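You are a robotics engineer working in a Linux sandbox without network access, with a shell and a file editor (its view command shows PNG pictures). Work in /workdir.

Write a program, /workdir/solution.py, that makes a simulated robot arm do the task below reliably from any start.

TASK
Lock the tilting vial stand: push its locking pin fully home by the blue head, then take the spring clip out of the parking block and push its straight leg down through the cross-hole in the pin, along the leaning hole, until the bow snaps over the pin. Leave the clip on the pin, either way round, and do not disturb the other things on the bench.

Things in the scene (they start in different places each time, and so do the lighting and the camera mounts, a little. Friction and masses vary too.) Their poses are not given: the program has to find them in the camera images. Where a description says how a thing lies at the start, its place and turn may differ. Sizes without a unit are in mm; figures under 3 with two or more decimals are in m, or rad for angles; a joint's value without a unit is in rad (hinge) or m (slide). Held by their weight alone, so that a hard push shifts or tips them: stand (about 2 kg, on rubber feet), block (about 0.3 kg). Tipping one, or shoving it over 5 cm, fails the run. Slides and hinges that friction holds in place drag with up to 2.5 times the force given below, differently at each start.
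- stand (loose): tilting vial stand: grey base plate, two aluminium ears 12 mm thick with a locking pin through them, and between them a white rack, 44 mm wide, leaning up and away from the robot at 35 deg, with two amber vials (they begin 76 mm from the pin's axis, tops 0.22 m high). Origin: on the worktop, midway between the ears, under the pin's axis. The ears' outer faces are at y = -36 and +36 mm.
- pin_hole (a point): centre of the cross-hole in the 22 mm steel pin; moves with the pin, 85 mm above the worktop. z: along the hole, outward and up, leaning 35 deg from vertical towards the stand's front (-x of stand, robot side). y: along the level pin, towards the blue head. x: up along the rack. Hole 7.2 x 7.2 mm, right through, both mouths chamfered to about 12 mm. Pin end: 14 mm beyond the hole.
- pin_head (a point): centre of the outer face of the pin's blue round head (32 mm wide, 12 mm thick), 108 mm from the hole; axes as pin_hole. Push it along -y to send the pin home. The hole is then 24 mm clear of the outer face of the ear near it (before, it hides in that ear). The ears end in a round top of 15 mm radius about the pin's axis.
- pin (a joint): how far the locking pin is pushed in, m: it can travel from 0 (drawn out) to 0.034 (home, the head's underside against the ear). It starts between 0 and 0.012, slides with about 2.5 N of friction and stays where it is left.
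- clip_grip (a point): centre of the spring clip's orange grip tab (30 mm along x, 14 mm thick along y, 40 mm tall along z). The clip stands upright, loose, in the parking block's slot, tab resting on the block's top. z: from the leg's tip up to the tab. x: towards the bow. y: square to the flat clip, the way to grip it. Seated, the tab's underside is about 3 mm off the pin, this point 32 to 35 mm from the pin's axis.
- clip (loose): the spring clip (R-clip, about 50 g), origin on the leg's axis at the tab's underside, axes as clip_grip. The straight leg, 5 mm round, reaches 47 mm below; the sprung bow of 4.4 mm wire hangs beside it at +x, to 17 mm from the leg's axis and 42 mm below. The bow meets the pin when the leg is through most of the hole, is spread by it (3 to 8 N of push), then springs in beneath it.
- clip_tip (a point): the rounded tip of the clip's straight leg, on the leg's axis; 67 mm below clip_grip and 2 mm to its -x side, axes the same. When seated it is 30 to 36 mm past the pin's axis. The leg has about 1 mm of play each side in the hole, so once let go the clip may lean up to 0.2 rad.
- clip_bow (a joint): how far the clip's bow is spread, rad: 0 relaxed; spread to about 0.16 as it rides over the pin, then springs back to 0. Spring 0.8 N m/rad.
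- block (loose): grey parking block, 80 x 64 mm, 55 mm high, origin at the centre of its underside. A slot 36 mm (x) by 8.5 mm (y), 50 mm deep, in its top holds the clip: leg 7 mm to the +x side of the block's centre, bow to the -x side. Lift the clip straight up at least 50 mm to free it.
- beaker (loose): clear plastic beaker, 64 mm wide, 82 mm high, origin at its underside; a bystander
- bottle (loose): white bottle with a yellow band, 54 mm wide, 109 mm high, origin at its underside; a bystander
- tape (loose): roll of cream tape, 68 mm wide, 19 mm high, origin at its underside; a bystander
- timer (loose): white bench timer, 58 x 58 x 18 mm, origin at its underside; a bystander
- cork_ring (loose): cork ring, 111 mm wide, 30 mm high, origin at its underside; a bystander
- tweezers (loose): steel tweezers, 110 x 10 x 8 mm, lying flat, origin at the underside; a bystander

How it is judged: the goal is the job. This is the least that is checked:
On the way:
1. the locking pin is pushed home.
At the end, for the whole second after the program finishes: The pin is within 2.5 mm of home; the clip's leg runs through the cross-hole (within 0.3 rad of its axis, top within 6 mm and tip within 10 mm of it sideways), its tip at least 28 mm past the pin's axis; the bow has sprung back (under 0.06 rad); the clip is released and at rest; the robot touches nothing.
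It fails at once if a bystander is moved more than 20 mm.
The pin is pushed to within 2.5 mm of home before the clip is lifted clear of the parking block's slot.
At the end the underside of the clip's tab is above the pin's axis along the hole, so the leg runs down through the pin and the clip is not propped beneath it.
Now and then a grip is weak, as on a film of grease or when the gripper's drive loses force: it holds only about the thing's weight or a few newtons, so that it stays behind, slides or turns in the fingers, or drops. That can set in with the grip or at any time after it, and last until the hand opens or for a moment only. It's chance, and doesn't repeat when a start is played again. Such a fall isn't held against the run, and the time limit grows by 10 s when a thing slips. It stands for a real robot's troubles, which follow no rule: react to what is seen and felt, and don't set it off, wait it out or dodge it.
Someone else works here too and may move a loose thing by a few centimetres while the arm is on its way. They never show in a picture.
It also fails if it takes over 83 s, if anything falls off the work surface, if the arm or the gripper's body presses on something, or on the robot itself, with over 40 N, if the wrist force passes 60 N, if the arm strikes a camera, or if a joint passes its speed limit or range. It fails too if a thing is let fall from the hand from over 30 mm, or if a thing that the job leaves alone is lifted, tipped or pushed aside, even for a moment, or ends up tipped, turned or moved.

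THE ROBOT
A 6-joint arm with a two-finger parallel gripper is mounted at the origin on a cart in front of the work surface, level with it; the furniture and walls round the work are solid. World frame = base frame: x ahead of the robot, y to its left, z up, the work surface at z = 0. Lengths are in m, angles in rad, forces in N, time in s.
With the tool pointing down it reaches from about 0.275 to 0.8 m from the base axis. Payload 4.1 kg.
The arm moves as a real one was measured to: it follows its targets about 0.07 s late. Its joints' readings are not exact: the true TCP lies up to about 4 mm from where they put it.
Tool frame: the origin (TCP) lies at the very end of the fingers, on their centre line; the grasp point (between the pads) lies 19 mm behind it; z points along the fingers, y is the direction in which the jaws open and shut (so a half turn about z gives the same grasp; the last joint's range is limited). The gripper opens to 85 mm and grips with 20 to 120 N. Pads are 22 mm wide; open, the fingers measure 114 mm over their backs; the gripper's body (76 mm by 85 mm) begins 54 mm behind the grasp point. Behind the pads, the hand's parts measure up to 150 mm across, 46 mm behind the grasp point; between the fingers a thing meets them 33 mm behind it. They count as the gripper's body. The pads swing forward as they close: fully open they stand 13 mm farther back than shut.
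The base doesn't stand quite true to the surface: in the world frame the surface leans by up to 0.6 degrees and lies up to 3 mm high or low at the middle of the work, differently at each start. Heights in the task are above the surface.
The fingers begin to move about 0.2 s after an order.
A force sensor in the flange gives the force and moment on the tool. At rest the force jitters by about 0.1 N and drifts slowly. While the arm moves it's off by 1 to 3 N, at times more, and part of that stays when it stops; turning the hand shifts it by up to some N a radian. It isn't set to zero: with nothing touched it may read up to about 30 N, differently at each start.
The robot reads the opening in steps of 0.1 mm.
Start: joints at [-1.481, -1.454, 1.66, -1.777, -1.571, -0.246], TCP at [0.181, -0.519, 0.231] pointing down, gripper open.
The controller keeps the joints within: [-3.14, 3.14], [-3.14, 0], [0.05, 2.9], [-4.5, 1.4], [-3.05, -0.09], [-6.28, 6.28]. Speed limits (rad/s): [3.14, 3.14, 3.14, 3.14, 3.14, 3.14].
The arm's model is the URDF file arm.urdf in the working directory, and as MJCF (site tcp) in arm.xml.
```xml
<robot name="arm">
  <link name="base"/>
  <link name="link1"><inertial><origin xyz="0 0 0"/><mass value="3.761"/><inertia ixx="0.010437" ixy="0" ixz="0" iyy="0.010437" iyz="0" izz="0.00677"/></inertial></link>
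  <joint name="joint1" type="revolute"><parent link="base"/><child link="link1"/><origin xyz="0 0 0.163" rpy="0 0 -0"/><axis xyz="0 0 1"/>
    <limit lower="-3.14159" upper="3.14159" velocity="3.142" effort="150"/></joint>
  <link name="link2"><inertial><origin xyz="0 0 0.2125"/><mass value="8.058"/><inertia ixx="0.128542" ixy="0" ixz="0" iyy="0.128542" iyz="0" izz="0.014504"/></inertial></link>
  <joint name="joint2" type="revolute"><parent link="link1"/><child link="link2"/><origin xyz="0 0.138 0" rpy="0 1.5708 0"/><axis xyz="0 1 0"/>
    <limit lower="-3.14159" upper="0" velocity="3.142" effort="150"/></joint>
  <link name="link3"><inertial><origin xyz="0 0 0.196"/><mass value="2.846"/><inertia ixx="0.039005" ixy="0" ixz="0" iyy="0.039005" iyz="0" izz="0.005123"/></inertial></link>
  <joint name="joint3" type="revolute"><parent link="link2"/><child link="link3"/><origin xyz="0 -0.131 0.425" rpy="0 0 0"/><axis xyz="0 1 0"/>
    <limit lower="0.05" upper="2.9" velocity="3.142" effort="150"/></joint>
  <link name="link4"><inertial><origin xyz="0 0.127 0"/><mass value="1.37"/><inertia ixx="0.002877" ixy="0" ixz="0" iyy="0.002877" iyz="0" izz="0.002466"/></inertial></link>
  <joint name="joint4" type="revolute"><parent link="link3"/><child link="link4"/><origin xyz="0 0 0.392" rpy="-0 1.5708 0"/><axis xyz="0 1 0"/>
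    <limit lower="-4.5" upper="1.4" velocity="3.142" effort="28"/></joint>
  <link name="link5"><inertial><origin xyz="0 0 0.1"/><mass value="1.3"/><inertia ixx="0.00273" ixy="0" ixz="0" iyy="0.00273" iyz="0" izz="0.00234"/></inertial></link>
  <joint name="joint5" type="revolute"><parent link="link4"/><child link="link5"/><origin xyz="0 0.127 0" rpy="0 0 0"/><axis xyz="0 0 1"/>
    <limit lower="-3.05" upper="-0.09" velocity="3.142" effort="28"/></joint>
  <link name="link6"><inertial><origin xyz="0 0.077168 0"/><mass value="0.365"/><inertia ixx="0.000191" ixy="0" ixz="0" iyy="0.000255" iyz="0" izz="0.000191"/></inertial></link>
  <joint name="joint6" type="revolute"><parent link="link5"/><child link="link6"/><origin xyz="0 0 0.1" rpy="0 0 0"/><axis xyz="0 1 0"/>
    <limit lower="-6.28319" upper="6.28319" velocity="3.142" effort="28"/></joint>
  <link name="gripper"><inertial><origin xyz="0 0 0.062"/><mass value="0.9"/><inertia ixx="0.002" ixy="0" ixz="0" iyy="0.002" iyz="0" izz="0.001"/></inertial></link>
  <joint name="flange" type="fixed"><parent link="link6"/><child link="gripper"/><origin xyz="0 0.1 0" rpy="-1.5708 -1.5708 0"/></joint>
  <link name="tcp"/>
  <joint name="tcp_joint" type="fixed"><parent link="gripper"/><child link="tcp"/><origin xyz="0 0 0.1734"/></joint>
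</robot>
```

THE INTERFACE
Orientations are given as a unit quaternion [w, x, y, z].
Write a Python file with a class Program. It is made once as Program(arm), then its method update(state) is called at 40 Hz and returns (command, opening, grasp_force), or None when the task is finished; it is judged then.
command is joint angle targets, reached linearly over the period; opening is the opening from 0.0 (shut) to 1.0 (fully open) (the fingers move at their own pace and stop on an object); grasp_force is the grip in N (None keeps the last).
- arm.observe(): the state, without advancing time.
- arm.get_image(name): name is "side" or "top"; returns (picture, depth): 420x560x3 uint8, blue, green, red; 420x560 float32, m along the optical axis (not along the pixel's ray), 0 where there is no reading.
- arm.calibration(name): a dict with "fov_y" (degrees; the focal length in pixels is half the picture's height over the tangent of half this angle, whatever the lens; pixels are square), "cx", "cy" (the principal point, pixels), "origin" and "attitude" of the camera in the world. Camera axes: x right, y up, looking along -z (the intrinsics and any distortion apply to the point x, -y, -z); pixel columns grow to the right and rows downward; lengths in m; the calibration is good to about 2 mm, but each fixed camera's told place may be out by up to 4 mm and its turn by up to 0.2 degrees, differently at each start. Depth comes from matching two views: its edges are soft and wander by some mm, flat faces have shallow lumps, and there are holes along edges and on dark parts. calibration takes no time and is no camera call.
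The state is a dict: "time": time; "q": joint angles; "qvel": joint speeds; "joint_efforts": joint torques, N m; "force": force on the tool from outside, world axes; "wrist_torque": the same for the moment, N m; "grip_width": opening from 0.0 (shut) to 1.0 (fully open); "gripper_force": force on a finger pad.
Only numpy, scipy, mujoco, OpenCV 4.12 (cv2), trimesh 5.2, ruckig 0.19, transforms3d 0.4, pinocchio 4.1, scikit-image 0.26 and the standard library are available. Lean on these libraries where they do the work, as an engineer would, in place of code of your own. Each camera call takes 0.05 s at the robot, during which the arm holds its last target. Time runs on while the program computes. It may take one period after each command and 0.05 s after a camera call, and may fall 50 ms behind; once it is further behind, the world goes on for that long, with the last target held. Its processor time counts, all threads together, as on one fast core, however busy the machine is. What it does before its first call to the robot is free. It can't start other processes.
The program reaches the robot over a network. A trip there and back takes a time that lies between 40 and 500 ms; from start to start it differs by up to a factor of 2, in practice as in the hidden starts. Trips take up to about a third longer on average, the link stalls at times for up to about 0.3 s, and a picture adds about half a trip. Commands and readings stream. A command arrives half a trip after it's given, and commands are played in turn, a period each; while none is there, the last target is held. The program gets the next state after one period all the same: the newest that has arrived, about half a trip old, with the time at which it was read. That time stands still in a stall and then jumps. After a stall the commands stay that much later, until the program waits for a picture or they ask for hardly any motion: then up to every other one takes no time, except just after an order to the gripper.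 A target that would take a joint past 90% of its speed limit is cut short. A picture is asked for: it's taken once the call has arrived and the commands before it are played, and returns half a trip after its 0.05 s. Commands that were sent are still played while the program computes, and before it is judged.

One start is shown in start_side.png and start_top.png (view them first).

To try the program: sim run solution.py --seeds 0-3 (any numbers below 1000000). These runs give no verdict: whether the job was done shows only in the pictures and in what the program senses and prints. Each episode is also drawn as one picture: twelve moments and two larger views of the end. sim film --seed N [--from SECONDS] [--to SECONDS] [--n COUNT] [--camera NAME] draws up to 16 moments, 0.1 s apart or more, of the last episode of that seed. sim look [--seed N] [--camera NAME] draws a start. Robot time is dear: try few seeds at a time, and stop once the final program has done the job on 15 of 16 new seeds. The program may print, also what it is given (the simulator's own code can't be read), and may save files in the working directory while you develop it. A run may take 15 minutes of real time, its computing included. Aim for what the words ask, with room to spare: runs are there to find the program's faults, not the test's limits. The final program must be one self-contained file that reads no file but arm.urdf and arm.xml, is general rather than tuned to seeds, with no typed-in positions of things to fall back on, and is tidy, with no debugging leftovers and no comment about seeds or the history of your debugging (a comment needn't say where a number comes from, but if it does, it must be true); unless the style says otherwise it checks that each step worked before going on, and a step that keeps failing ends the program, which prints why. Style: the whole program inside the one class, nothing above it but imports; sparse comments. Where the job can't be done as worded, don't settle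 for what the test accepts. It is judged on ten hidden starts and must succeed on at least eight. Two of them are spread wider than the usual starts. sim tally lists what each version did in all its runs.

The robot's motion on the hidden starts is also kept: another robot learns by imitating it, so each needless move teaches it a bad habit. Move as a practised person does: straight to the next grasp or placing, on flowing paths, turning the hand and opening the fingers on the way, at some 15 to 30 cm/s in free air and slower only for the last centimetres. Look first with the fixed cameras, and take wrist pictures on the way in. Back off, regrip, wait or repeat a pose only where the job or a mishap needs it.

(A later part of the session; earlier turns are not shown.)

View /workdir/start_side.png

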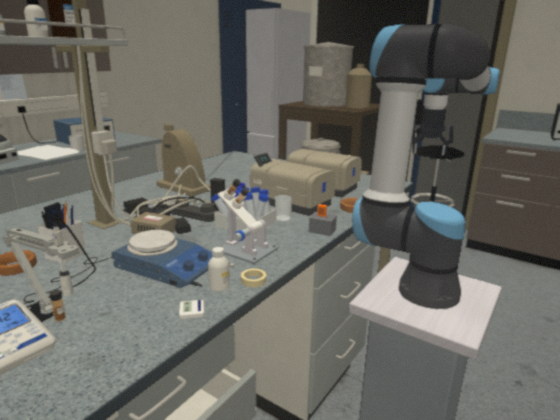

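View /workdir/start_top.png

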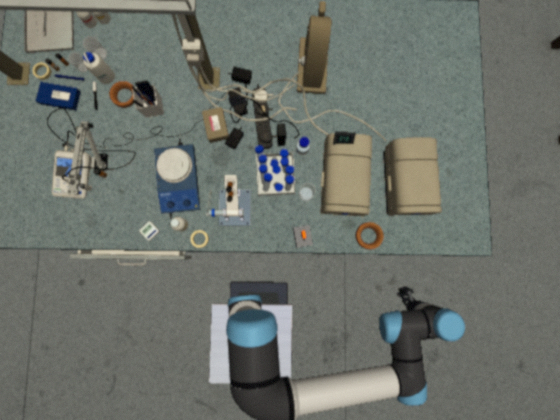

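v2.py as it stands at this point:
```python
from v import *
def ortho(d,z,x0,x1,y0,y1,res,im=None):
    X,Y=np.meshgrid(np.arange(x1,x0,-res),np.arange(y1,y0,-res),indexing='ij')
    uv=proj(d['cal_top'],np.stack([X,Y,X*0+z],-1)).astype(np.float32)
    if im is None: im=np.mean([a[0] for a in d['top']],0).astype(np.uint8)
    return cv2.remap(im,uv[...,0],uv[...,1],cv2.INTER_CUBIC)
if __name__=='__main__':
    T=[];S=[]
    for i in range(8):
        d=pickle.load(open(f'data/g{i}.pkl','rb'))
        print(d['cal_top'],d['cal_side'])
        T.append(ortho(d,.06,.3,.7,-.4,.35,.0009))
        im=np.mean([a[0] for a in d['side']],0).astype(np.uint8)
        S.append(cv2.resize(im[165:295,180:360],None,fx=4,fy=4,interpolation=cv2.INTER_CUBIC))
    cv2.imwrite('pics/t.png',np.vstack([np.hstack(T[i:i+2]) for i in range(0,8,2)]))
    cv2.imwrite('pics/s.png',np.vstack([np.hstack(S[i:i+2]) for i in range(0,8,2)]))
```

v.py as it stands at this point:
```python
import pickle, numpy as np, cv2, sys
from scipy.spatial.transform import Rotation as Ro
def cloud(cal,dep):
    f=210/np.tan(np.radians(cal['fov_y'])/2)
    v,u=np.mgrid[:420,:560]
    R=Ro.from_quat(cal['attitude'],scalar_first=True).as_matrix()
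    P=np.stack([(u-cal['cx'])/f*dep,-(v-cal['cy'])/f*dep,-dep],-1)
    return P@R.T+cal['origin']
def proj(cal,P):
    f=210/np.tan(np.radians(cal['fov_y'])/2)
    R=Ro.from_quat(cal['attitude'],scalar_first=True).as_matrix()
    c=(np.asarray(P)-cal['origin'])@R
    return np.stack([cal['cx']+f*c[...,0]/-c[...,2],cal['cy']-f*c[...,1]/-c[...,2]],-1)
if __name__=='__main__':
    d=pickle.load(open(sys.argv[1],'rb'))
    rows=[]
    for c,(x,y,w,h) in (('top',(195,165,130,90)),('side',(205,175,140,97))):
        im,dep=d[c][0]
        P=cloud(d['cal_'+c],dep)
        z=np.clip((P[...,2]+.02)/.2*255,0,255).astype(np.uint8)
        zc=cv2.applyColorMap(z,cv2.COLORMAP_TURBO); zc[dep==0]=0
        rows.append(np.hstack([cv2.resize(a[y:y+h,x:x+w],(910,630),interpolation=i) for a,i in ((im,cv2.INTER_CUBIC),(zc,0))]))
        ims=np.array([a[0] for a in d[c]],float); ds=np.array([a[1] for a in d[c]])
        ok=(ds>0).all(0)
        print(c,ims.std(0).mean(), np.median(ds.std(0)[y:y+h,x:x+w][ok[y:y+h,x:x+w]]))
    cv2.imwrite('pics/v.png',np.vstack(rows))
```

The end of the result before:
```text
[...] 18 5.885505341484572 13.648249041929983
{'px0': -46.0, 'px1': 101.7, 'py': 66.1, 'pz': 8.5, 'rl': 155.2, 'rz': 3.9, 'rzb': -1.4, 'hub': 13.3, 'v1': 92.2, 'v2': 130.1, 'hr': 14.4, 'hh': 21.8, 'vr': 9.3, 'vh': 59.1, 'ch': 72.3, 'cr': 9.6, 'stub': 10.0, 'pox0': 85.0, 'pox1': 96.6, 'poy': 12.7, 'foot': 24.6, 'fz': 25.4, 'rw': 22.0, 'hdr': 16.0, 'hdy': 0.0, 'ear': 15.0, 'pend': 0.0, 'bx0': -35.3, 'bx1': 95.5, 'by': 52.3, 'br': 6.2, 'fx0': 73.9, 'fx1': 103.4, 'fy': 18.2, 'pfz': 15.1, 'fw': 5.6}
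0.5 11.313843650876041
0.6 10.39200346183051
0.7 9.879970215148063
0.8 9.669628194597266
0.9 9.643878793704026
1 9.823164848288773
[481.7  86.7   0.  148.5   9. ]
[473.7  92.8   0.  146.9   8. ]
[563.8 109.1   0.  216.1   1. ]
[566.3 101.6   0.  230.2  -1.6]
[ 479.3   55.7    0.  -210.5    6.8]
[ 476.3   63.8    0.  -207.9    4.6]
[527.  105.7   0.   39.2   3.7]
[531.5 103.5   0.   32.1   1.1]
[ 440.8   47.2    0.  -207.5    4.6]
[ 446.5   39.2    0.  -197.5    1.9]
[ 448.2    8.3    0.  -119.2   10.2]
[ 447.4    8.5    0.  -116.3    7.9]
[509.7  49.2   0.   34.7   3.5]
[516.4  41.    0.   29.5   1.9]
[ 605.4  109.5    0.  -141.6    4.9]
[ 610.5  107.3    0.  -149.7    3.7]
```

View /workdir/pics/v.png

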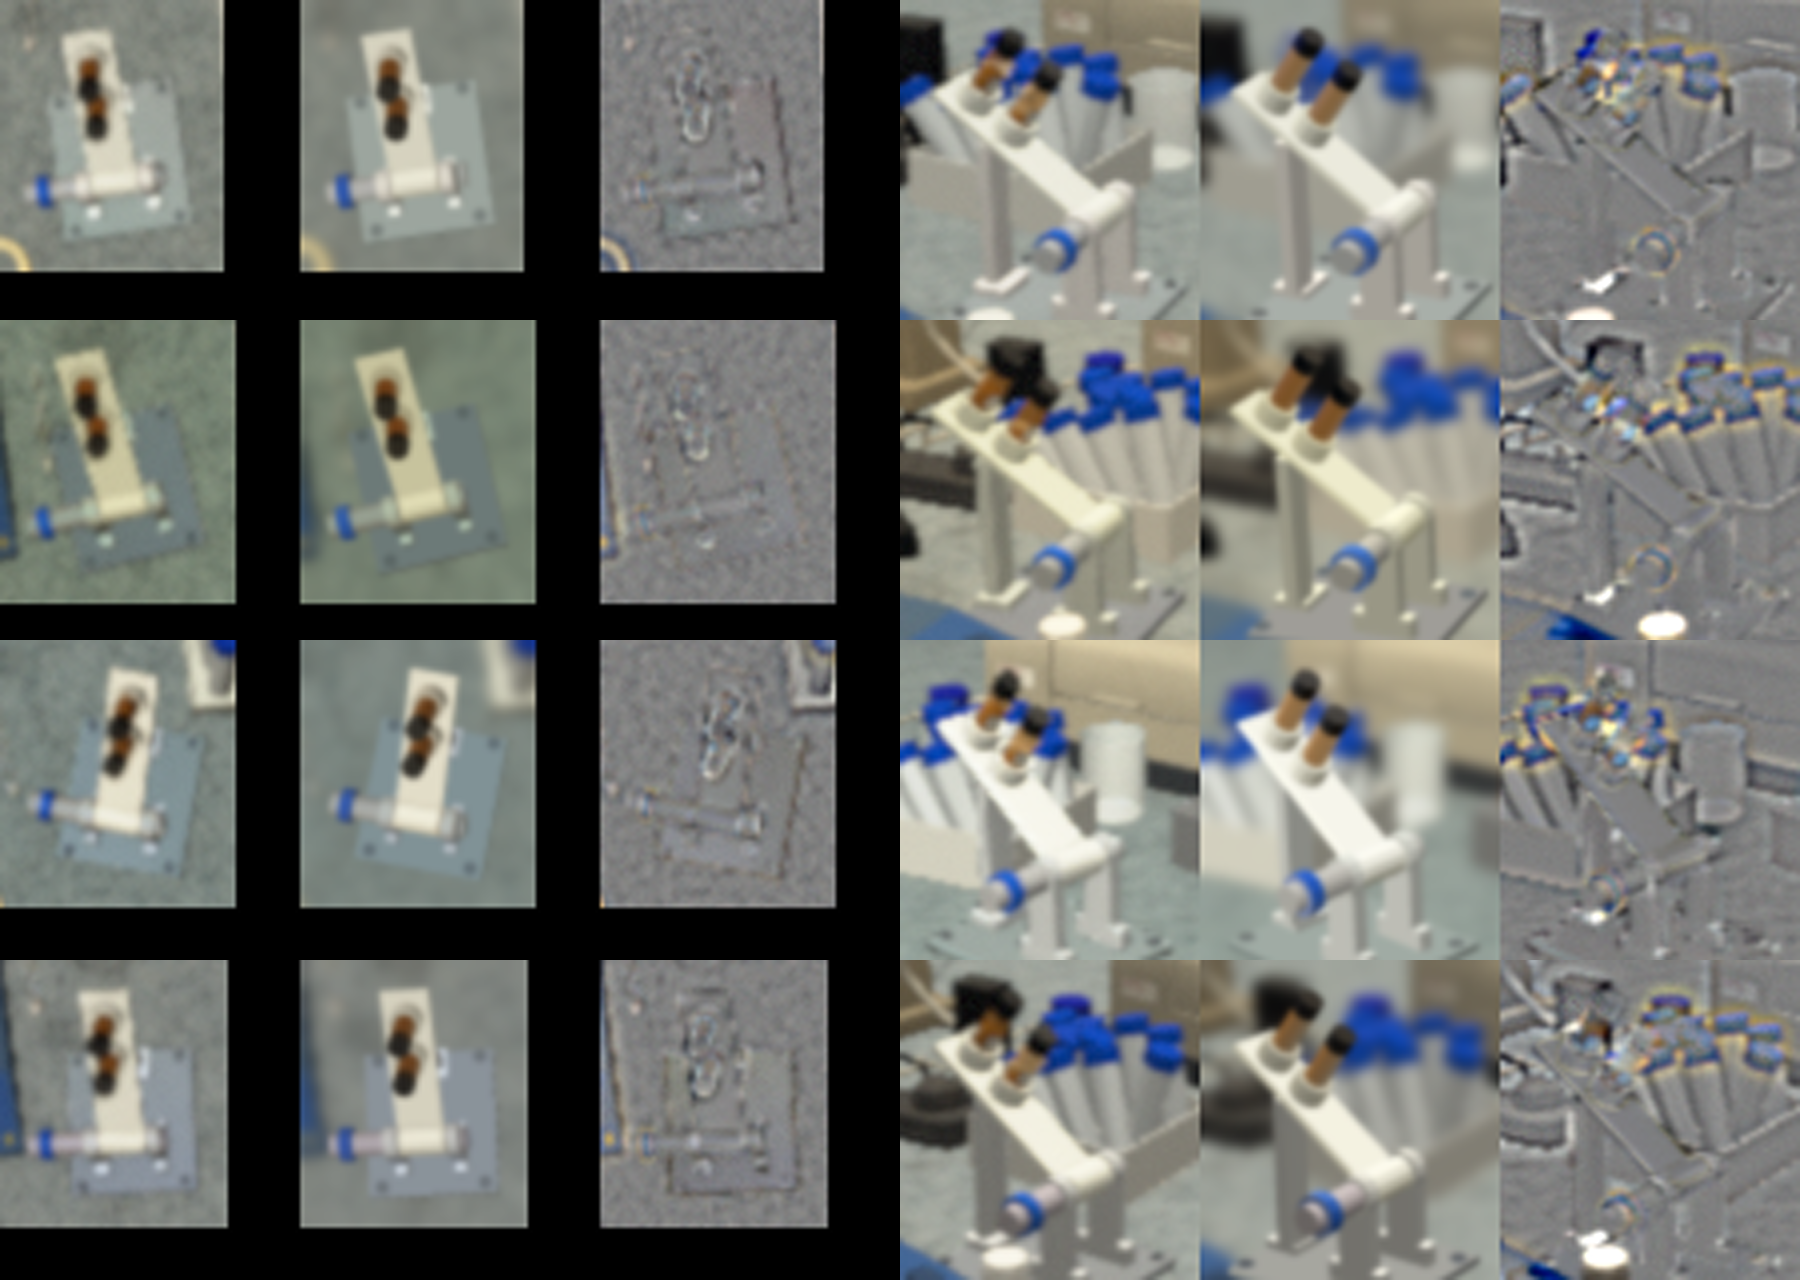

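```bash
cd /workdir; cat > solution.py <<'E'
from types import SimpleNamespace

import cv2
import mujoco
import numpy as np
from ruckig import InputParameter, Ruckig, Trajectory
from scipy.interpolate import BSpline
from scipy.sparse import coo_matrix
from scipy.spatial.transform import Rotation, Slerp


class Program:
    DT = 0.025
    LEAN = np.radians(35)
    SUB = 5

    class Failed(Exception):
        pass

    def __init__(self, arm):
        cv2.setNumThreads(1)
        self.arm = arm
        self.mj = mujoco.MjModel.from_xml_path("arm.xml")
        self.data = mujoco.MjData(self.mj)
        self.build_models()
        self.cams = {}
        self.opening = 1.0
        self.grip_force = 40.0
        self.speed = 0.0
        self.script = self.job()

    def update(self, state):
        self.state = state
        try:
            return next(self.script)
        except StopIteration:
            return None
        except self.Failed as reason:
            print("Stopped:", reason)
            return None

    # ---- geometry ----

    @staticmethod
    def pose(p=(0, 0, 0), yaw=0.0, pitch=0.0):
        c, s, cp, sp = np.cos(yaw), np.sin(yaw), np.cos(pitch), np.sin(pitch)
        return np.array([[c * cp, -s, c * sp, p[0]], [s * cp, c, s * sp, p[1]], [-sp, 0, cp, p[2]], [0, 0, 0, 1.0]])

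    @staticmethod
    def at(frame, p):
        return np.asarray(p) @ frame[:3, :3].T + frame[:3, 3]

    def stand_frames(self, x):
        """Stand, rack and pin frames from (x, y, z, yaw, pin travel)."""
        base = self.pose(x[:3], x[3])
        rack = base @ self.pose((0, 0, 0.085), 0, -self.LEAN)
        return [base, rack, rack @ self.pose((0, -x[4], 0))]

    def block_frames(self, x):
        """Tab and block frames from (x, y, z, yaw) of the tab and the block's shift and turn under it."""
        tab = self.pose(x[:3], x[3])
        return [tab, tab @ self.pose((x[4], 0, -0.075), x[5])]

    # ---- models of the things, in mm ----

    @staticmethod
    def prism(a, b):
        n = len(a)
        faces = [[a[i], a[(i + 1) % n], b[(i + 1) % n], b[i]] for i in range(n)] + [list(a), list(b)]
        faces = np.array([f + f[-1:] * (12 - len(f)) for f in faces]) / 1000
        centre = np.vstack([a, b]).mean(0) / 1000
        normals = np.cross(faces[:, 1] - faces[:, 0], faces[:, 2] - faces[:, 1])
        normals *= ((faces[:, 0] - centre) * normals).sum(1, keepdims=True)
        return faces, normals / np.linalg.norm(normals, axis=1, keepdims=True), centre

    def box(self, x0, x1, y0, y1, z0, z1):
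        rim = np.array([[x0, y0], [x1, y0], [x1, y1], [x0, y1]], float)
        return self.prism(np.c_[rim, [z0] * 4], np.c_[rim, [z1] * 4])

    def rod(self, a, b, radius, sides=12):
        a, b = np.array(a, float), np.array(b, float)
        axis = (b - a) / np.linalg.norm(b - a)
        u = np.cross(axis, [0, 1, 0] if abs(axis[1]) < 0.9 else [0, 0, 1])
        step = 2 * np.pi / sides
        t = np.arange(sides)[:, None] * step
        ring = radius * np.sqrt(step / np.sin(step)) * (np.cos(t) * u + np.sin(t) * np.cross(axis, u))
        return self.prism(a + ring, b + ring)

    @staticmethod
    def assemble(parts):
        """Parts are (frame index, material, drawing layer, solid)."""
        frame, material, layer, solids = zip(*parts)
        faces, normals, centres = zip(*solids)
        counts = [len(f) for f in faces]
        names, material = np.unique(material, return_inverse=True)
        return SimpleNamespace(
            faces=np.concatenate(faces), normals=np.concatenate(normals), names=list(names),
            centres=np.repeat(centres, counts, 0), frame=np.repeat(frame, counts),
            material=np.repeat(material, counts), layer=np.repeat(layer, counts))

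    def build_models(self):
        box, rod = self.box, self.rod

        def shaft(y0, y1, radius):
            return rod((0, y0, 0), (0, y1, 0), radius)

        stand = [(0, "plate", 0, box(-46, 102, -66, 66, 3, 8.5)), (0, "alu", 2, box(78, 103, -28, 28, 8.5, 15)),
                 (0, "alu", 3, box(85, 96.6, -12.7, 12.7, 15, 135)),
                 (1, "rack", 4, box(0, 155, -22, 22, -1.4, 3.9)), (1, "rack", 5, shaft(-22, 22, 13.3)),
                 (2, "pin", 4, shaft(-40, -30, 11)), (2, "pin", 4, shaft(-30, 0, 11)),
                 (2, "pin", 5, shaft(36, 70, 11)),
                 (2, "head", 5, shaft(70, 82, 16)), (2, "pin", 5, shaft(82, 92, 11))]
        stand += [(0, "bolt", 1, rod((x, y, 8.5), (x, y, 9.5), 6, 6)) for x in (-35.3, 95.5) for y in (-52.3, 52.3)]
        for y in (-36, 24):
            stand += [(0, "alu", 2, box(-24.6, 24.6, y, y + 12, 8.5, 25.4)),
                      (0, "alu", 3, box(-15, 15, y, y + 12, 25.4, 85)), (1, "ear", 5, shaft(y, y + 12, 15))]
        for x in (92, 130):
            stand += [(1, "cup", 6, rod((x, 0, 4), (x, 0, 22), 14.4, 8)),
                      (1, "vial", 7, rod((x, 0, 22), (x, 0, 59), 9.3, 8)),
                      (1, "cap", 8, rod((x, 0, 59), (x, 0, 72), 9.6, 8))]
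        self.stand_model = self.assemble(stand)
        tab = (0, "tab", 2, box(-15, 15, -7, 7, -20, 20))
        self.block_model = self.assemble([(1, "block", 0, box(-40, 40, -32, 32, 0, 55)),
                                          (1, "slot", 1, box(-18, 18, -4.2, 4.2, 54.9, 55)), tab])

    # ---- vision ----

    def look(self, *names):
        for name in names:
            if name not in self.cams:
                cal = self.arm.calibration(name)
                self.cams[name] = SimpleNamespace(
                    origin=np.array(cal["origin"]), centre=np.array([cal["cx"], cal["cy"]]),
                    focal=210 / np.tan(np.radians(cal["fov_y"]) / 2),
                    axes=Rotation.from_quat(cal["attitude"], scalar_first=True).as_matrix() * [1, -1, -1])
            image, depth = self.arm.get_image(name)
            self.cams[name].image, self.cams[name].depth = image.astype(np.float32), depth
        return [self.cams[name] for name in names]

    @staticmethod
    def project(cam, points):
        local = (points - cam.origin) @ cam.axes
        return cam.centre + cam.focal * local[..., :2] / local[..., 2:]

    @staticmethod
    def rays(cam, uv):
        xy = (uv - cam.centre) / cam.focal
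        return np.concatenate([xy, np.ones_like(xy[..., :1])], -1) @ cam.axes.T

    def on_level(self, cam, uv, z):
        ray = self.rays(cam, uv)
        return cam.origin + ray * (z - cam.origin[2]) / ray[..., 2:]

    def coloured(self, cam, mask):
        """Pixels of a mask that have depth, and their world points."""
        v, u = np.nonzero(mask & (cam.depth > 0))
        uv = np.c_[u, v]
        return uv, cam.origin + self.rays(cam, uv) * cam.depth[v, u, None]

    @staticmethod
    def placed(model, frames):
        frames = np.array(frames)[model.frame]
        turn, shift = frames[:, :3, :3].transpose(0, 2, 1), frames[:, None, :3, 3]
        return model.faces @ turn + shift, (model.normals[:, None] @ turn)[:, 0], (model.centres[:, None] @ turn + shift)[:, 0]

    def draw(self, cam, model, frames, corner, size):
        """Supersampled picture of face numbers, 0 for the background."""
        faces, normals, centres = self.placed(model, frames)
        seen = np.flatnonzero(((cam.origin - faces[:, 0]) * normals).sum(1) > 0)
        seen = seen[np.lexsort((-np.linalg.norm(centres[seen] - cam.origin, axis=1), model.layer[seen]))]
        outlines = np.rint(((self.project(cam, faces[seen]) - corner + 0.5) * self.SUB - 0.5) * 16).astype(np.int32)
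        labels = np.zeros(size[::-1] * self.SUB, np.uint8)
        for face, outline in zip(seen.tolist(), outlines):
            cv2.fillConvexPoly(labels, outline, face + 1, cv2.LINE_8, 4)
        return labels

    def compare(self, cam, model, frames, x, steps, blur):
        """Normal equations of the picture's misfit in x and in a pixel shift; colours are solved for."""
        faces, normals, _ = self.placed(model, frames(x))
        uv = self.project(cam, faces).reshape(-1, 2)
        corner = np.maximum(uv.min(0).astype(int) - 6, 0)
        size = np.minimum(uv.max(0).astype(int) + 8, cam.image.shape[1::-1]) - corner
        (u, v), (w, h) = corner, size
        image = cam.image[v:v + h, u:u + w]
        if blur:
            image = cv2.GaussianBlur(image, (0, 0), blur)
        sigma = np.hypot(0.8, blur)

        shading = np.zeros((len(normals), len(model.names), 4), np.float32)
        shading[np.arange(len(normals)), model.material] = np.c_[np.ones(len(normals)), normals]
        shading = shading.reshape(len(normals), -1)
        labels = self.draw(cam, model, frames(x), corner, size)
        rows, cols = np.nonzero(labels)
        share = np.full(len(rows), self.SUB ** -2.0, np.float32)
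        cover = coo_matrix((share, (rows // self.SUB * w + cols // self.SUB, labels[rows, cols] - 1)), (h * w, len(normals)))
        basis = cv2.GaussianBlur((cover @ shading).reshape(h, w, -1), (0, 0), sigma)
        alpha = basis[..., ::4].sum(2, keepdims=True)
        outside = np.exp(-alpha / 0.03) + 1e-12
        behind = (cv2.GaussianBlur(image * outside, (0, 0), 1.5 + blur)
                  / cv2.GaussianBlur(outside, (0, 0), 1.5 + blur)[..., None])
        used = alpha[..., 0] > 0.02
        basis, front = basis[used], (image - (1 - alpha) * behind)[used]
        ridge = np.diag(np.tile([1e-3, 0.3, 0.3, 0.3], len(model.names)))
        weight = np.ones((len(front), 1), np.float32)
        for _ in range(2):
            solver = np.linalg.solve((basis * weight).T @ basis + ridge, (basis * weight).T)
            colours = solver @ front
            misfit = front - basis @ colours
            weight = 1 / (1 + (misfit ** 2).mean(1, keepdims=True) / 100)
        palette = np.zeros((256, 4), np.float32)
        palette[1:len(shading) + 1] = np.c_[shading @ colours, np.ones(len(shading))]

        def picture(labels):
            layer = cv2.resize(np.take(palette, labels, 0), (w, h), interpolation=cv2.INTER_AREA)
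            return cv2.GaussianBlur(layer, (0, 0), sigma)

        def change(layer):
            return (layer[..., :3] - layer[..., 3:] * behind)[used]

        slopes = [change(picture(self.draw(cam, model, frames(x + d), corner, size))
                         - picture(self.draw(cam, model, frames(x - d), corner, size))) / 2
                  for d in np.diag(steps) if d.any()]
        slopes += [-change(g) for g in np.gradient(picture(labels), axis=(1, 0))]
        slopes = np.array(slopes)
        slopes = ((slopes - basis @ (solver @ slopes)) * np.sqrt(weight)).reshape(len(slopes), -1) / 30
        pull = slopes @ (misfit * np.sqrt(weight)).ravel() / 30
        return slopes @ slopes.T, pull, 1 - weight.mean()

    def fit(self, cams, model, frames, x, steps, blurs, spread=None, slack=1e-3):
        """Gauss-Newton fit of a model to the pictures. Returns the parameters, pixel shifts and misfit."""
        x, steps = np.array(x, float), np.array(steps, float)
        free = steps > 0
        n = free.sum()
        spread = np.full(n, 30.0) if spread is None else (np.array(spread, float)[free] / steps[free])
        prior = np.r_[spread, [slack] * 2 * len(cams)] ** -2.0
        total = np.zeros(len(prior))
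        for blur in blurs:
            hessian, pull, misfit = np.diag(prior), -prior * total, 0.0
            for i, cam in enumerate(cams):
                rows = np.r_[:n, n + 2 * i, n + 2 * i + 1]
                shifted = SimpleNamespace(**{**vars(cam), "centre": cam.centre + total[rows[-2:]]})
                a, b, c = self.compare(shifted, model, frames, x, steps, blur)
                hessian[np.ix_(rows, rows)] += a
                pull[rows] += b
                misfit += c / len(cams)
            step = np.linalg.solve(hessian, pull)
            step /= max(1, np.abs(step).max() / 5)
            total += step
            x[free] += step[:n] * steps[free]
            if not blur and np.abs(step).max() < 0.25:
                break
        return x, total[n:].reshape(-1, 2), misfit

    def spot_stand(self, travel):
        """Rough stand pose: the blue pixel and turn that best explain the top camera's depth."""
        cam = self.cams["top"]
        blue, _, red = cv2.split(cam.image)
        uv, points = self.coloured(cam, blue > 1.5 * red + 25)
        uv = uv[(abs(points[:, 2] - 0.09) < 0.03) & (np.linalg.norm(points[:, :2], axis=1) < 0.9)]
        if not len(uv):
            return None
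        heads = self.on_level(cam, uv, 0.095) * [1, 1, 0]
        rack = self.stand_frames(np.zeros(5))[1]
        marks = np.vstack([
            self.at(rack, [(x, y, 0.004) for x in (0.03, 0.045, 0.15) for y in (-0.012, 0.012)]),
            self.at(rack, [(0.092, 0, 0.065), (0.13, 0, 0.065), (0.092, 0, 0.05), (0.13, 0, 0.05)]),
            [(0, y, 0.097) for y in (-0.028, -0.014, 0, 0.014, 0.028, 0.04)],
            [(-0.033, y, 0.01) for y in (-0.05, -0.025, 0, 0.025, 0.05)],
            [(x, y, 0.01) for x in (0.04, 0.07) for y in (-0.05, 0.06)]])
        head = np.array([0, 0.076 - travel, 0])
        best, found = np.inf, None
        for yaw in np.radians(np.arange(-60, 61, 3)):
            turn = self.pose(yaw=yaw)
            points = heads[:, None] + self.at(turn, marks - head)
            u, v = np.clip(np.rint(self.project(cam, points)), 0, [559, 419]).astype(int).transpose(2, 0, 1)
            depth = cam.depth[v, u]
            error = np.where(depth > 0, abs(depth - (points - cam.origin) @ cam.axes[:, 2]), 0.02)
            cost = np.minimum(error, 0.04).mean(1)
            if cost.min() < best:
                best, found = cost.min(), np.r_[heads[cost.argmin()] - self.at(turn, head), yaw, travel]
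        self.note('spot', best)
        return found if best < 0.02 else None

    def spot_tab(self, cam, low, high, near=None):
        """Pixels of the brightest orange patch of the tab's size between two heights."""
        blue, green, red = cv2.split(cam.image)
        mask = (red > 2.2 * blue + 30) & (green < 0.75 * red) & (green > 0.25 * red)
        uv, points = self.coloured(cam, mask)
        keep = (points[:, 2] > low) & (points[:, 2] < high) & (np.linalg.norm(points[:, :2], axis=1) < 0.9)
        if near is not None:
            keep &= np.linalg.norm(points - near, axis=1) < 0.1
        seeds = np.zeros(mask.shape, np.uint8)
        seeds[uv[keep, 1], uv[keep, 0]] = 1
        count, patches, stats, _ = cv2.connectedComponentsWithStats(cv2.dilate(seeds, np.ones((5, 5))) & mask)
        found = [np.argwhere(patches == i)[:, ::-1] for i in range(1, count) if stats[i, 4] >= 15 and stats[i, 2:4].max() < 22]
        return max(found, key=lambda p: np.percentile((red - blue)[p[:, 1], p[:, 0]], 75), default=None)

    def survey(self):
        top, side = cams = self.look("top", "side")
        rough = self.spot_stand(0.006)
        if rough is None:
            raise self.Failed("the stand is not in the top picture")
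        x, _, _ = self.fit([top], self.stand_model, self.stand_frames, rough, (1e-3, 1e-3, 0, 0.015, 1e-3), (2, 1, 0))
        self.note('rough', rough, x)
        self.stand, shifts, misfit = self.fit(cams, self.stand_model, self.stand_frames, x, (1e-3, 1e-3, 1e-3, 0.015, 1e-3),
                                              (2, 2, 1, 0, 0, 0), (1, 1, 0.003, 1, 1), 1.0)
        self.note('stand', self.stand, shifts, misfit)
        for cam, shift in zip(cams, shifts):
            cam.centre = cam.centre + shift
        self.find_block(cams)

    def find_block(self, cams):
        patch = self.spot_tab(cams[0], 0.05, 0.12)
        if patch is None:
            raise self.Failed("the clip is not in the top picture")
        points = self.on_level(cams[0], patch, self.stand[2] + 0.09)
        along = np.linalg.eigh(np.cov(points[:, :2].T))[1][:, 1]
        x = np.r_[points.mean(0)[:2], self.stand[2] + 0.075, np.arctan(along[1] / along[0]), 0, 0]
        self.note('rough block', x)
        x, shifts, misfit = self.fit(cams, self.block_model, self.block_frames, x, (1e-3, 1e-3, 1e-3, 0.04, 1e-3, 0.04),
                                (2, 1, 1, 0, 0, 0, 0), (1, 1, 0.004, 1, 0.01, 0.05), 0.3)
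        self.note('block', x, shifts, misfit)
        self.block = x

    def note(self, *a):
        pass

    # ---- motion ----

    def forward(self, q):
        self.data.qpos[:] = q
        mujoco.mj_kinematics(self.mj, self.data)
        tool = np.eye(4)
        tool[:3, :3], tool[:3, 3] = self.data.site_xmat[0].reshape(3, 3), self.data.site_xpos[0]
        return tool

    def send(self, p, turn=None):
        self.tool = self.tool.copy()
        self.tool[:3, 3] = p
        if turn is not None:
            self.tool[:3, :3] = turn
        q, jacobian = self.q.copy(), np.zeros((6, 6))
        for _ in range(3):
            now = self.forward(q)
            mujoco.mj_comPos(self.mj, self.data)
            mujoco.mj_jacSite(self.mj, self.data, jacobian[:3], jacobian[3:], 0)
            error = np.r_[p - now[:3, 3], cv2.Rodrigues(self.tool[:3, :3] @ now[:3, :3].T)[0].ravel()]
            q += np.linalg.solve(jacobian.T @ jacobian + 1e-6 * np.eye(6), jacobian.T @ error)
        self.q = q
        return q.copy(), self.opening, self.grip_force

    def hand(self, frame):
        """Tool orientation pointing down the frame's z with the jaws along its y, the nearer way round."""
        turn = frame[:3, :3] * [-1, 1, -1]
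        return turn if turn[:, 1] @ self.tool[:3, 1] > 0 else turn * [-1, -1, 1]

    def hold(self, seconds):
        for _ in range(round(seconds / self.DT)):
            yield self.send(self.tool[:3, 3])

    def move(self, points, turn=None, speed=0.28, end_speed=0.0, turning=(0.0, 1.0)):
        """Flow along the spline that the points control, turning the hand over a share of the way."""
        points = np.vstack([self.tool[:3, 3], points])
        degree = min(2, len(points) - 1)
        knots = np.r_[[0] * degree, np.linspace(0, 1, len(points) - degree + 1), [1] * degree]
        path = BSpline(knots, points, degree)(np.linspace(0, 1, 600))
        arc = np.r_[0, np.cumsum(np.linalg.norm(np.diff(path, axis=0), axis=1) + 1e-9)]
        ends = Rotation.from_matrix([self.tool[:3, :3], self.tool[:3, :3] if turn is None else turn])
        slerp = Slerp([0, 1], ends)
        angle = (ends[0].inv() * ends[1]).magnitude()
        plan, profile = InputParameter(1), Trajectory(1)
        plan.current_position, plan.current_velocity = [0.0], [self.speed]
        plan.target_position, plan.target_velocity = [arc[-1]], [end_speed]
        limit = min(speed, arc[-1] * (turning[1] - turning[0]) / (angle + 1e-6))
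        plan.max_velocity, plan.max_acceleration, plan.max_jerk = [max(limit, end_speed)], [0.7], [5.0]
        Ruckig(1).calculate(plan, profile)
        count = max(1, round(profile.duration / self.DT))
        for t in np.linspace(0, profile.duration, count + 1)[1:]:
            s = profile.at_time(t)[0][0]
            u = np.clip((s / arc[-1] - turning[0]) / (turning[1] - turning[0]), 0, 1)
            yield self.send([np.interp(s, arc, c) for c in path.T], slerp(u * u * (3 - 2 * u)).as_matrix())
        self.speed = end_speed

    def press(self, direction, distance, speed, limit):
        zero = self.state["force"].copy()
        p = self.tool[:3, 3].copy()
        self.speed = 0.0
        for i in range(round(distance / speed / self.DT)):
            p = p + direction * speed * self.DT
            yield self.send(p)
            if (zero - self.state["force"]) @ direction > limit:
                return self.forward(self.state["q"])[:3, 3]

    # ---- the job ----

    def job(self):
        self.q = np.array(self.state["q"])
        self.tool = self.forward(self.q)
        self.survey()
        base, rack, _ = self.stand_frames(self.stand)
        self.opening = 0.0
        turn = self.hand(base @ self.pose(pitch=-np.radians(28)))
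        y = 0.082 + 0.014 + 0.0145 + 0.014 - self.stand[4]
        yield from self.move([self.at(base, (-0.12, -0.05, 0.25)), self.at(base, (-0.04, y, 0.2)), self.at(base, (-0.015, y, 0.13))], turn, turning=(0, .8))
        cams = self.look("top", "side")
        self.note('prepush')
        yield from self.move([self.at(base, (0.002, y, 0.081)), self.at(base, (0.002, y - 0.006, 0.081))], speed=0.12, end_speed=0.02)
        self.note('push')
        stop = yield from self.press(-base[:3, 1], 0.075, 0.012, 10)
        self.note('stop', self.at(np.linalg.inv(base), stop))
        tab = self.block_frames(self.block)[0]
        self.opening = 0.0
        turn = self.hand(tab)
        here = self.tool[:3, 3]
        yield from self.move([here + base[:3, 1] * 0.015])
        self.opening = 0.0
        here = self.tool[:3, 3]
        yield from self.move([here + [-0.03, 0, 0.1], self.at(tab, (0, 0, 0.13)), self.at(tab, (0, 0, 0.04))], turn, turning=(.3, .9))
        self.opening = 0.5
        yield from self.hold(0.6)
        cams = self.look("top", "side")
        self.note('pregrasp')
        yield from self.move([self.at(tab, (0, 0, -0.004))], speed=0.1)
        self.opening = 0.0
        self.grip_force = 60
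        yield from self.hold(1.0)
        self.note('gripped', self.state["grip_width"] * 85)
        hole = rack @ self.pose((0, -0.06, 0))
        turn = self.hand(hole)
        side = 0.002 * np.sign(self.block[4])
        yield from self.move([self.at(tab, (0, 0, 0.06)), self.at(tab, (0, 0, 0.11)), self.at(hole, (side, 0, 0.14)), self.at(hole, (side, 0, 0.063 + 0.011 + 0.012))], turn, turning=(.25, .9))
        yield from self.hold(0.1)
        cams = self.look("top", "side")
        self.note('hover')
        stop = yield from self.press(-hole[:3, 2], 0.065, 0.012, 15)
        self.note('stop', self.at(np.linalg.inv(hole), self.tool[:3, 3]))
        yield from self.hold(0.4)
        cams = self.look("top", "side")
        self.opening = 0.45
        yield from self.hold(0.6)
        yield from self.move([self.tool[:3, 3] + hole[:3, 2] * 0.06])
        cams = self.look("top", "side")
E
cat > dev.py <<'E'
import sys, pickle, numpy as np, time, importlib.util
spec=importlib.util.spec_from_file_location('sol','/workdir/solution.py'); sol=importlib.util.module_from_spec(spec); spec.loader.exec_module(sol)
np.set_printoptions(precision=4,suppress=True,linewidth=200)
class Arm:
    def __init__(s,a,p): s.a=a; s.p=p
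    def observe(s): return s.a.observe()
    def calibration(s,n):
        c=s.a.calibration(n); s.p.rec['cal'][n]=c; return c
    def get_image(s,n):
        r=s.a.get_image(n); s.p.rec['img'].append(dict(name=n,im=r[0],dep=r[1],k=len(s.p.rec['log']),tool=s.p.tool.copy(),t=s.p.state['time'])); return r
class Program(sol.Program):
    def __init__(s,arm):
        s.rec=dict(cal={},img=[],log=[],notes=[]); super().__init__(Arm(arm,s))
    def note(s,*a):
        print('%.2f'%s.state['time'],*[round(float(v),4) if isinstance(v,(float,np.floating)) else v.ravel() if isinstance(v,np.ndarray) else v for v in a]); s.rec['notes'].append((len(s.rec['log']),a))
    def update(s,st):
        r=None
        try:
            r=super().update(st)
            s.rec['log'].append(dict(st,tool=s.tool.copy(),meas=s.forward(st['q']),op=s.opening))
        finally:
            if r is None:
                n=int(abs(s.rec['cal']['top']['origin'][0])*1e7)%100000
                pickle.dump(s.rec,open(f'/workdir/data/r{n}.pkl','wb')); print('rec',n)
        return r
E
cat > t3.py <<'E'
import dev, pickle, numpy as np, time
for i in range(8):
    d=pickle.load(open(f'data/g{i}.pkl','rb'))
    class A:
        def calibration(s,n): return d['cal_'+n]
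        def get_image(s,n): return d[n][0]
    p=dev.Program(A()); p.state=d['st']; p.tool=p.forward(d['st']['q']); t=time.time(); p.survey(); print(i,time.time()-t)
print(p.tool)
E
export OMP_NUM_THREADS=1 OPENBLAS_NUM_THREADS=1; python t3.py
```

```text
0.00 spot 0.0047
0.00 rough [0.4796 0.0851 0.     0.1047 0.006 ] [0.4816 0.087  0.     0.1455 0.0094]
0.00 stand [ 0.479   0.0879 -0.0014  0.1477  0.0088] [ 0.2425 -0.7844  0.3316  0.5947] 0.2384
0.00 rough block [ 0.4513 -0.2254  0.0736  0.4035  0.      0.    ]
0.00 block [ 0.4532 -0.2259  0.0713  0.3885 -0.0046 -0.0011] [-0.0004  0.1262 -0.0528 -0.0114] 0.1753
0 1.0724375247955322
0.00 spot 0.0071
0.00 rough [0.5647 0.1104 0.     0.3142 0.006 ] [0.5638 0.1093 0.     0.2199 0.0012]
0.00 stand [ 0.5692  0.1044 -0.003   0.2247  0.0003] [-1.2851  1.244   1.2722 -0.9071] 0.2396
0.00 rough block [ 0.4554 -0.2152  0.072  -0.3411  0.      0.    ]
0.00 block [ 0.4565 -0.2169  0.0715 -0.258  -0.0058  0.0264] [-0.1178  0.1533 -0.1783 -0.1451] 0.1801
1 1.222078561782837
0.00 spot 0.005
0.00 rough [ 0.4779  0.0603  0.     -0.2618  0.006 ] [ 0.4794  0.0559  0.     -0.2113  0.007 ]
0.00 stand [ 0.4798  0.0569 -0.0027 -0.211   0.006 ] [ 0.2007 -0.0194 -0.258   0.2827] 0.2465
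0.00 rough block [ 0.4709 -0.168   0.0723 -0.3267  0.      0.    ]
0.00 block [ 0.475  -0.1701  0.0684 -0.29   -0.0047  0.0478] [-0.233   0.4809 -0.092   0.0159] 0.1879
2 0.7295989990234375
0.00 spot 0.008
0.00 rough [0.5327 0.1081 0.     0.1047 0.006 ] [0.5274 0.1061 0.     0.0439 0.004 ]
0.00 stand [ 0.5279  0.1048 -0.0029  0.0353  0.0025] [-0.4377  0.1046 -0.6037 -1.3322] 0.2808
0.00 rough block [ 0.4551 -0.1965  0.0721 -0.2063  0.      0.    ]
0.00 block [ 0.4553 -0.1971  0.0692 -0.1483 -0.0051  0.0243] [-0.0527  0.0453  0.1228 -0.0771] 0.2236
3 0.8334877490997314
0.00 spot 0.0071
0.00 rough [ 0.4353  0.0515  0.     -0.3142  0.006 ] [ 0.4408  0.0476  0.     -0.2132  0.0048]
0.00 stand [ 0.4443  0.0466 -0.0023 -0.2039  0.0028] [-0.1722  0.8373  0.7481 -1.6858] 0.2214
0.00 rough block [ 0.5309 -0.1816  0.0727  0.592   0.      0.    ]
0.00 block [ 0.5332 -0.1818  0.069   0.6271 -0.0043  0.004 ] [ 0.1072  0.252  -0.2567 -0.3346] 0.2874
4 1.021454095840454
0.00 spot 0.0078
0.00 rough [ 0.4547  0.0054  0.     -0.0524  0.006 ] [ 0.4486  0.0083  0.     -0.1179  0.0102]
0.00 stand [ 0.4496  0.0076 -0.0047 -0.1202  0.0093] [-0.2801  0.1264  0.3215 -1.1364] 0.2387
0.00 rough block [ 0.4076 -0.2758  0.0703 -0.314   0.      0.    ]
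0.00 block [ 0.4083 -0.2774  0.0657 -0.3657 -0.0041  0.0347] [-0.1562  0.1421 -0.0944  0.1153] 0.2738
5 0.8086557388305664
0.00 spot 0.0062
0.00 rough [0.5037 0.0533 0.     0.     0.006 ] [0.5097 0.0494 0.     0.0339 0.0042]
0.00 stand [0.5082 0.0498 0.0015 0.0318 0.0031] [ 0.1915 -0.3694 -0.4079 -1.1806] 0.1971
0.00 rough block [ 0.4796 -0.2198  0.0765  0.5465  0.      0.    ]
0.00 block [ 0.4794 -0.2217  0.0741  0.4981 -0.0046  0.0069] [-0.1701 -0.088   0.1664 -0.1064] 0.1809
6 0.6693601608276367
0.00 spot 0.0067
0.00 rough [ 0.5967  0.1132  0.     -0.1571  0.006 ] [ 0.6048  0.1096  0.     -0.1418  0.0049]
0.00 stand [ 0.6055  0.113  -0.0002 -0.1465  0.0042] [ 0.9205 -0.0594  0.0855 -1.0145] 0.2792
0.00 rough block [ 0.4257 -0.1267  0.0748  0.5245  0.      0.    ]
0.00 block [ 0.4276 -0.1284  0.0698  0.4759 -0.0051  0.022 ] [-0.2705  0.298  -0.0793  0.0036] 0.195
7 0.9434287548065186
[[ 0.3295 -0.9441  0.      0.1812]
 [-0.9441 -0.3295 -0.     -0.5193]
 [ 0.     -0.     -1.      0.2313]
 [ 0.      0.      0.      1.    ]]
```

```bash
cd /workdir; cat > pl.py <<'E'
import pickle, sys, numpy as np, cv2
from v import proj
r=pickle.load(open(f'data/r{sys.argv[1]}.pkl','rb'))
T=[]
for a in r['img'][2:]:
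    u,v=proj(r['cal'][a['name']],a['tool'][:3,3]).astype(int)
    im=cv2.getRectSubPix(a['im'],(80,80),(float(u),float(v)))
    im=cv2.resize(im,None,fx=5,fy=5,interpolation=cv2.INTER_CUBIC); cv2.putText(im,'%.1f'%a['t'],(5,25),0,.8,(0,0,255),2); T.append(im)
while len(T)%4: T.append(T[0]*0)
cv2.imwrite('pics/v.png',np.vstack([np.hstack(T[i:i+4]) for i in range(0,len(T),4)]))
E
time sim run dev.py --seeds 0; ls pics; python -c "import matplotlib"
```

```text
seed 0: stopped at 11.44 s: the program stopped with an error, or used up its computing time (11.44 s, 0.28 s of it while the program computed)
  peaks (forces smoothed over 0.04 s; joint_speed as a share of its limit): {'wrist_N': 7.79, 'joint_speed': 0.38}
  printed:
    Traceback (most recent call last):
      File "/workdir/dev.py", line 19, in update
        r=super().update(st)
      File "/workdir/solution.py", line 35, in update
        return next(self.script)
      File "/workdir/solution.py", line 410, in job
        self.note('stop', self.at(np.linalg.inv(base), stop))
                          ~~~~~~~^^^^^^^^^^^^^^^^^^^^^^^^^^^
      File "/workdir/solution.py", line 51, in at
        return np.asarray(p) @ frame[:3, :3].T + frame[:3, 3]
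               ~~~~~~~~~~~~~~^~~~~~~~~~~~~~~~~
    ValueError: matmul: Input operand 0 does not have enough dimensions (has 0, gufunc core with signature (n?,k),(k,m?)->(n?,m?) requires 1)
    0.00 spot 0.0047
    0.00 rough [0.4796 0.0851 0.     0.1047 0.006 ] [0.4816 0.087  0.     0.1455 0.0094]
    0.00 stand [ 0.4797  0.0874 -0.0019  0.1474  0.0086] [ 0.0746 -0.611   0.473   0.5314] 0.2349
    0.00 rough block [ 0.452  -0.2261  0.0731  0.4034  0.      0.    ]
    0.00 block [ 0.4542 -0.2269  0.0704  0.3891 -0.0048 -0.0004] [-0.0601  0.1835 -0.0727 -0.0142] 0.1756
    4.06 prepush
    5.15 push
    rec 97606
seed 0 drawn, picture: /workdir/pics/film_9_0.png
1 run
film_9_0.png
look_1.png
s.png
t.png
v.png

real	0m31.444s
user	0m0.049s
sys	0m0.012s
Traceback (most recent call last):
  File "<string>", line 1, in <module>
    import matplotlib
ModuleNotFoundError: No module named 'matplotlib'
```

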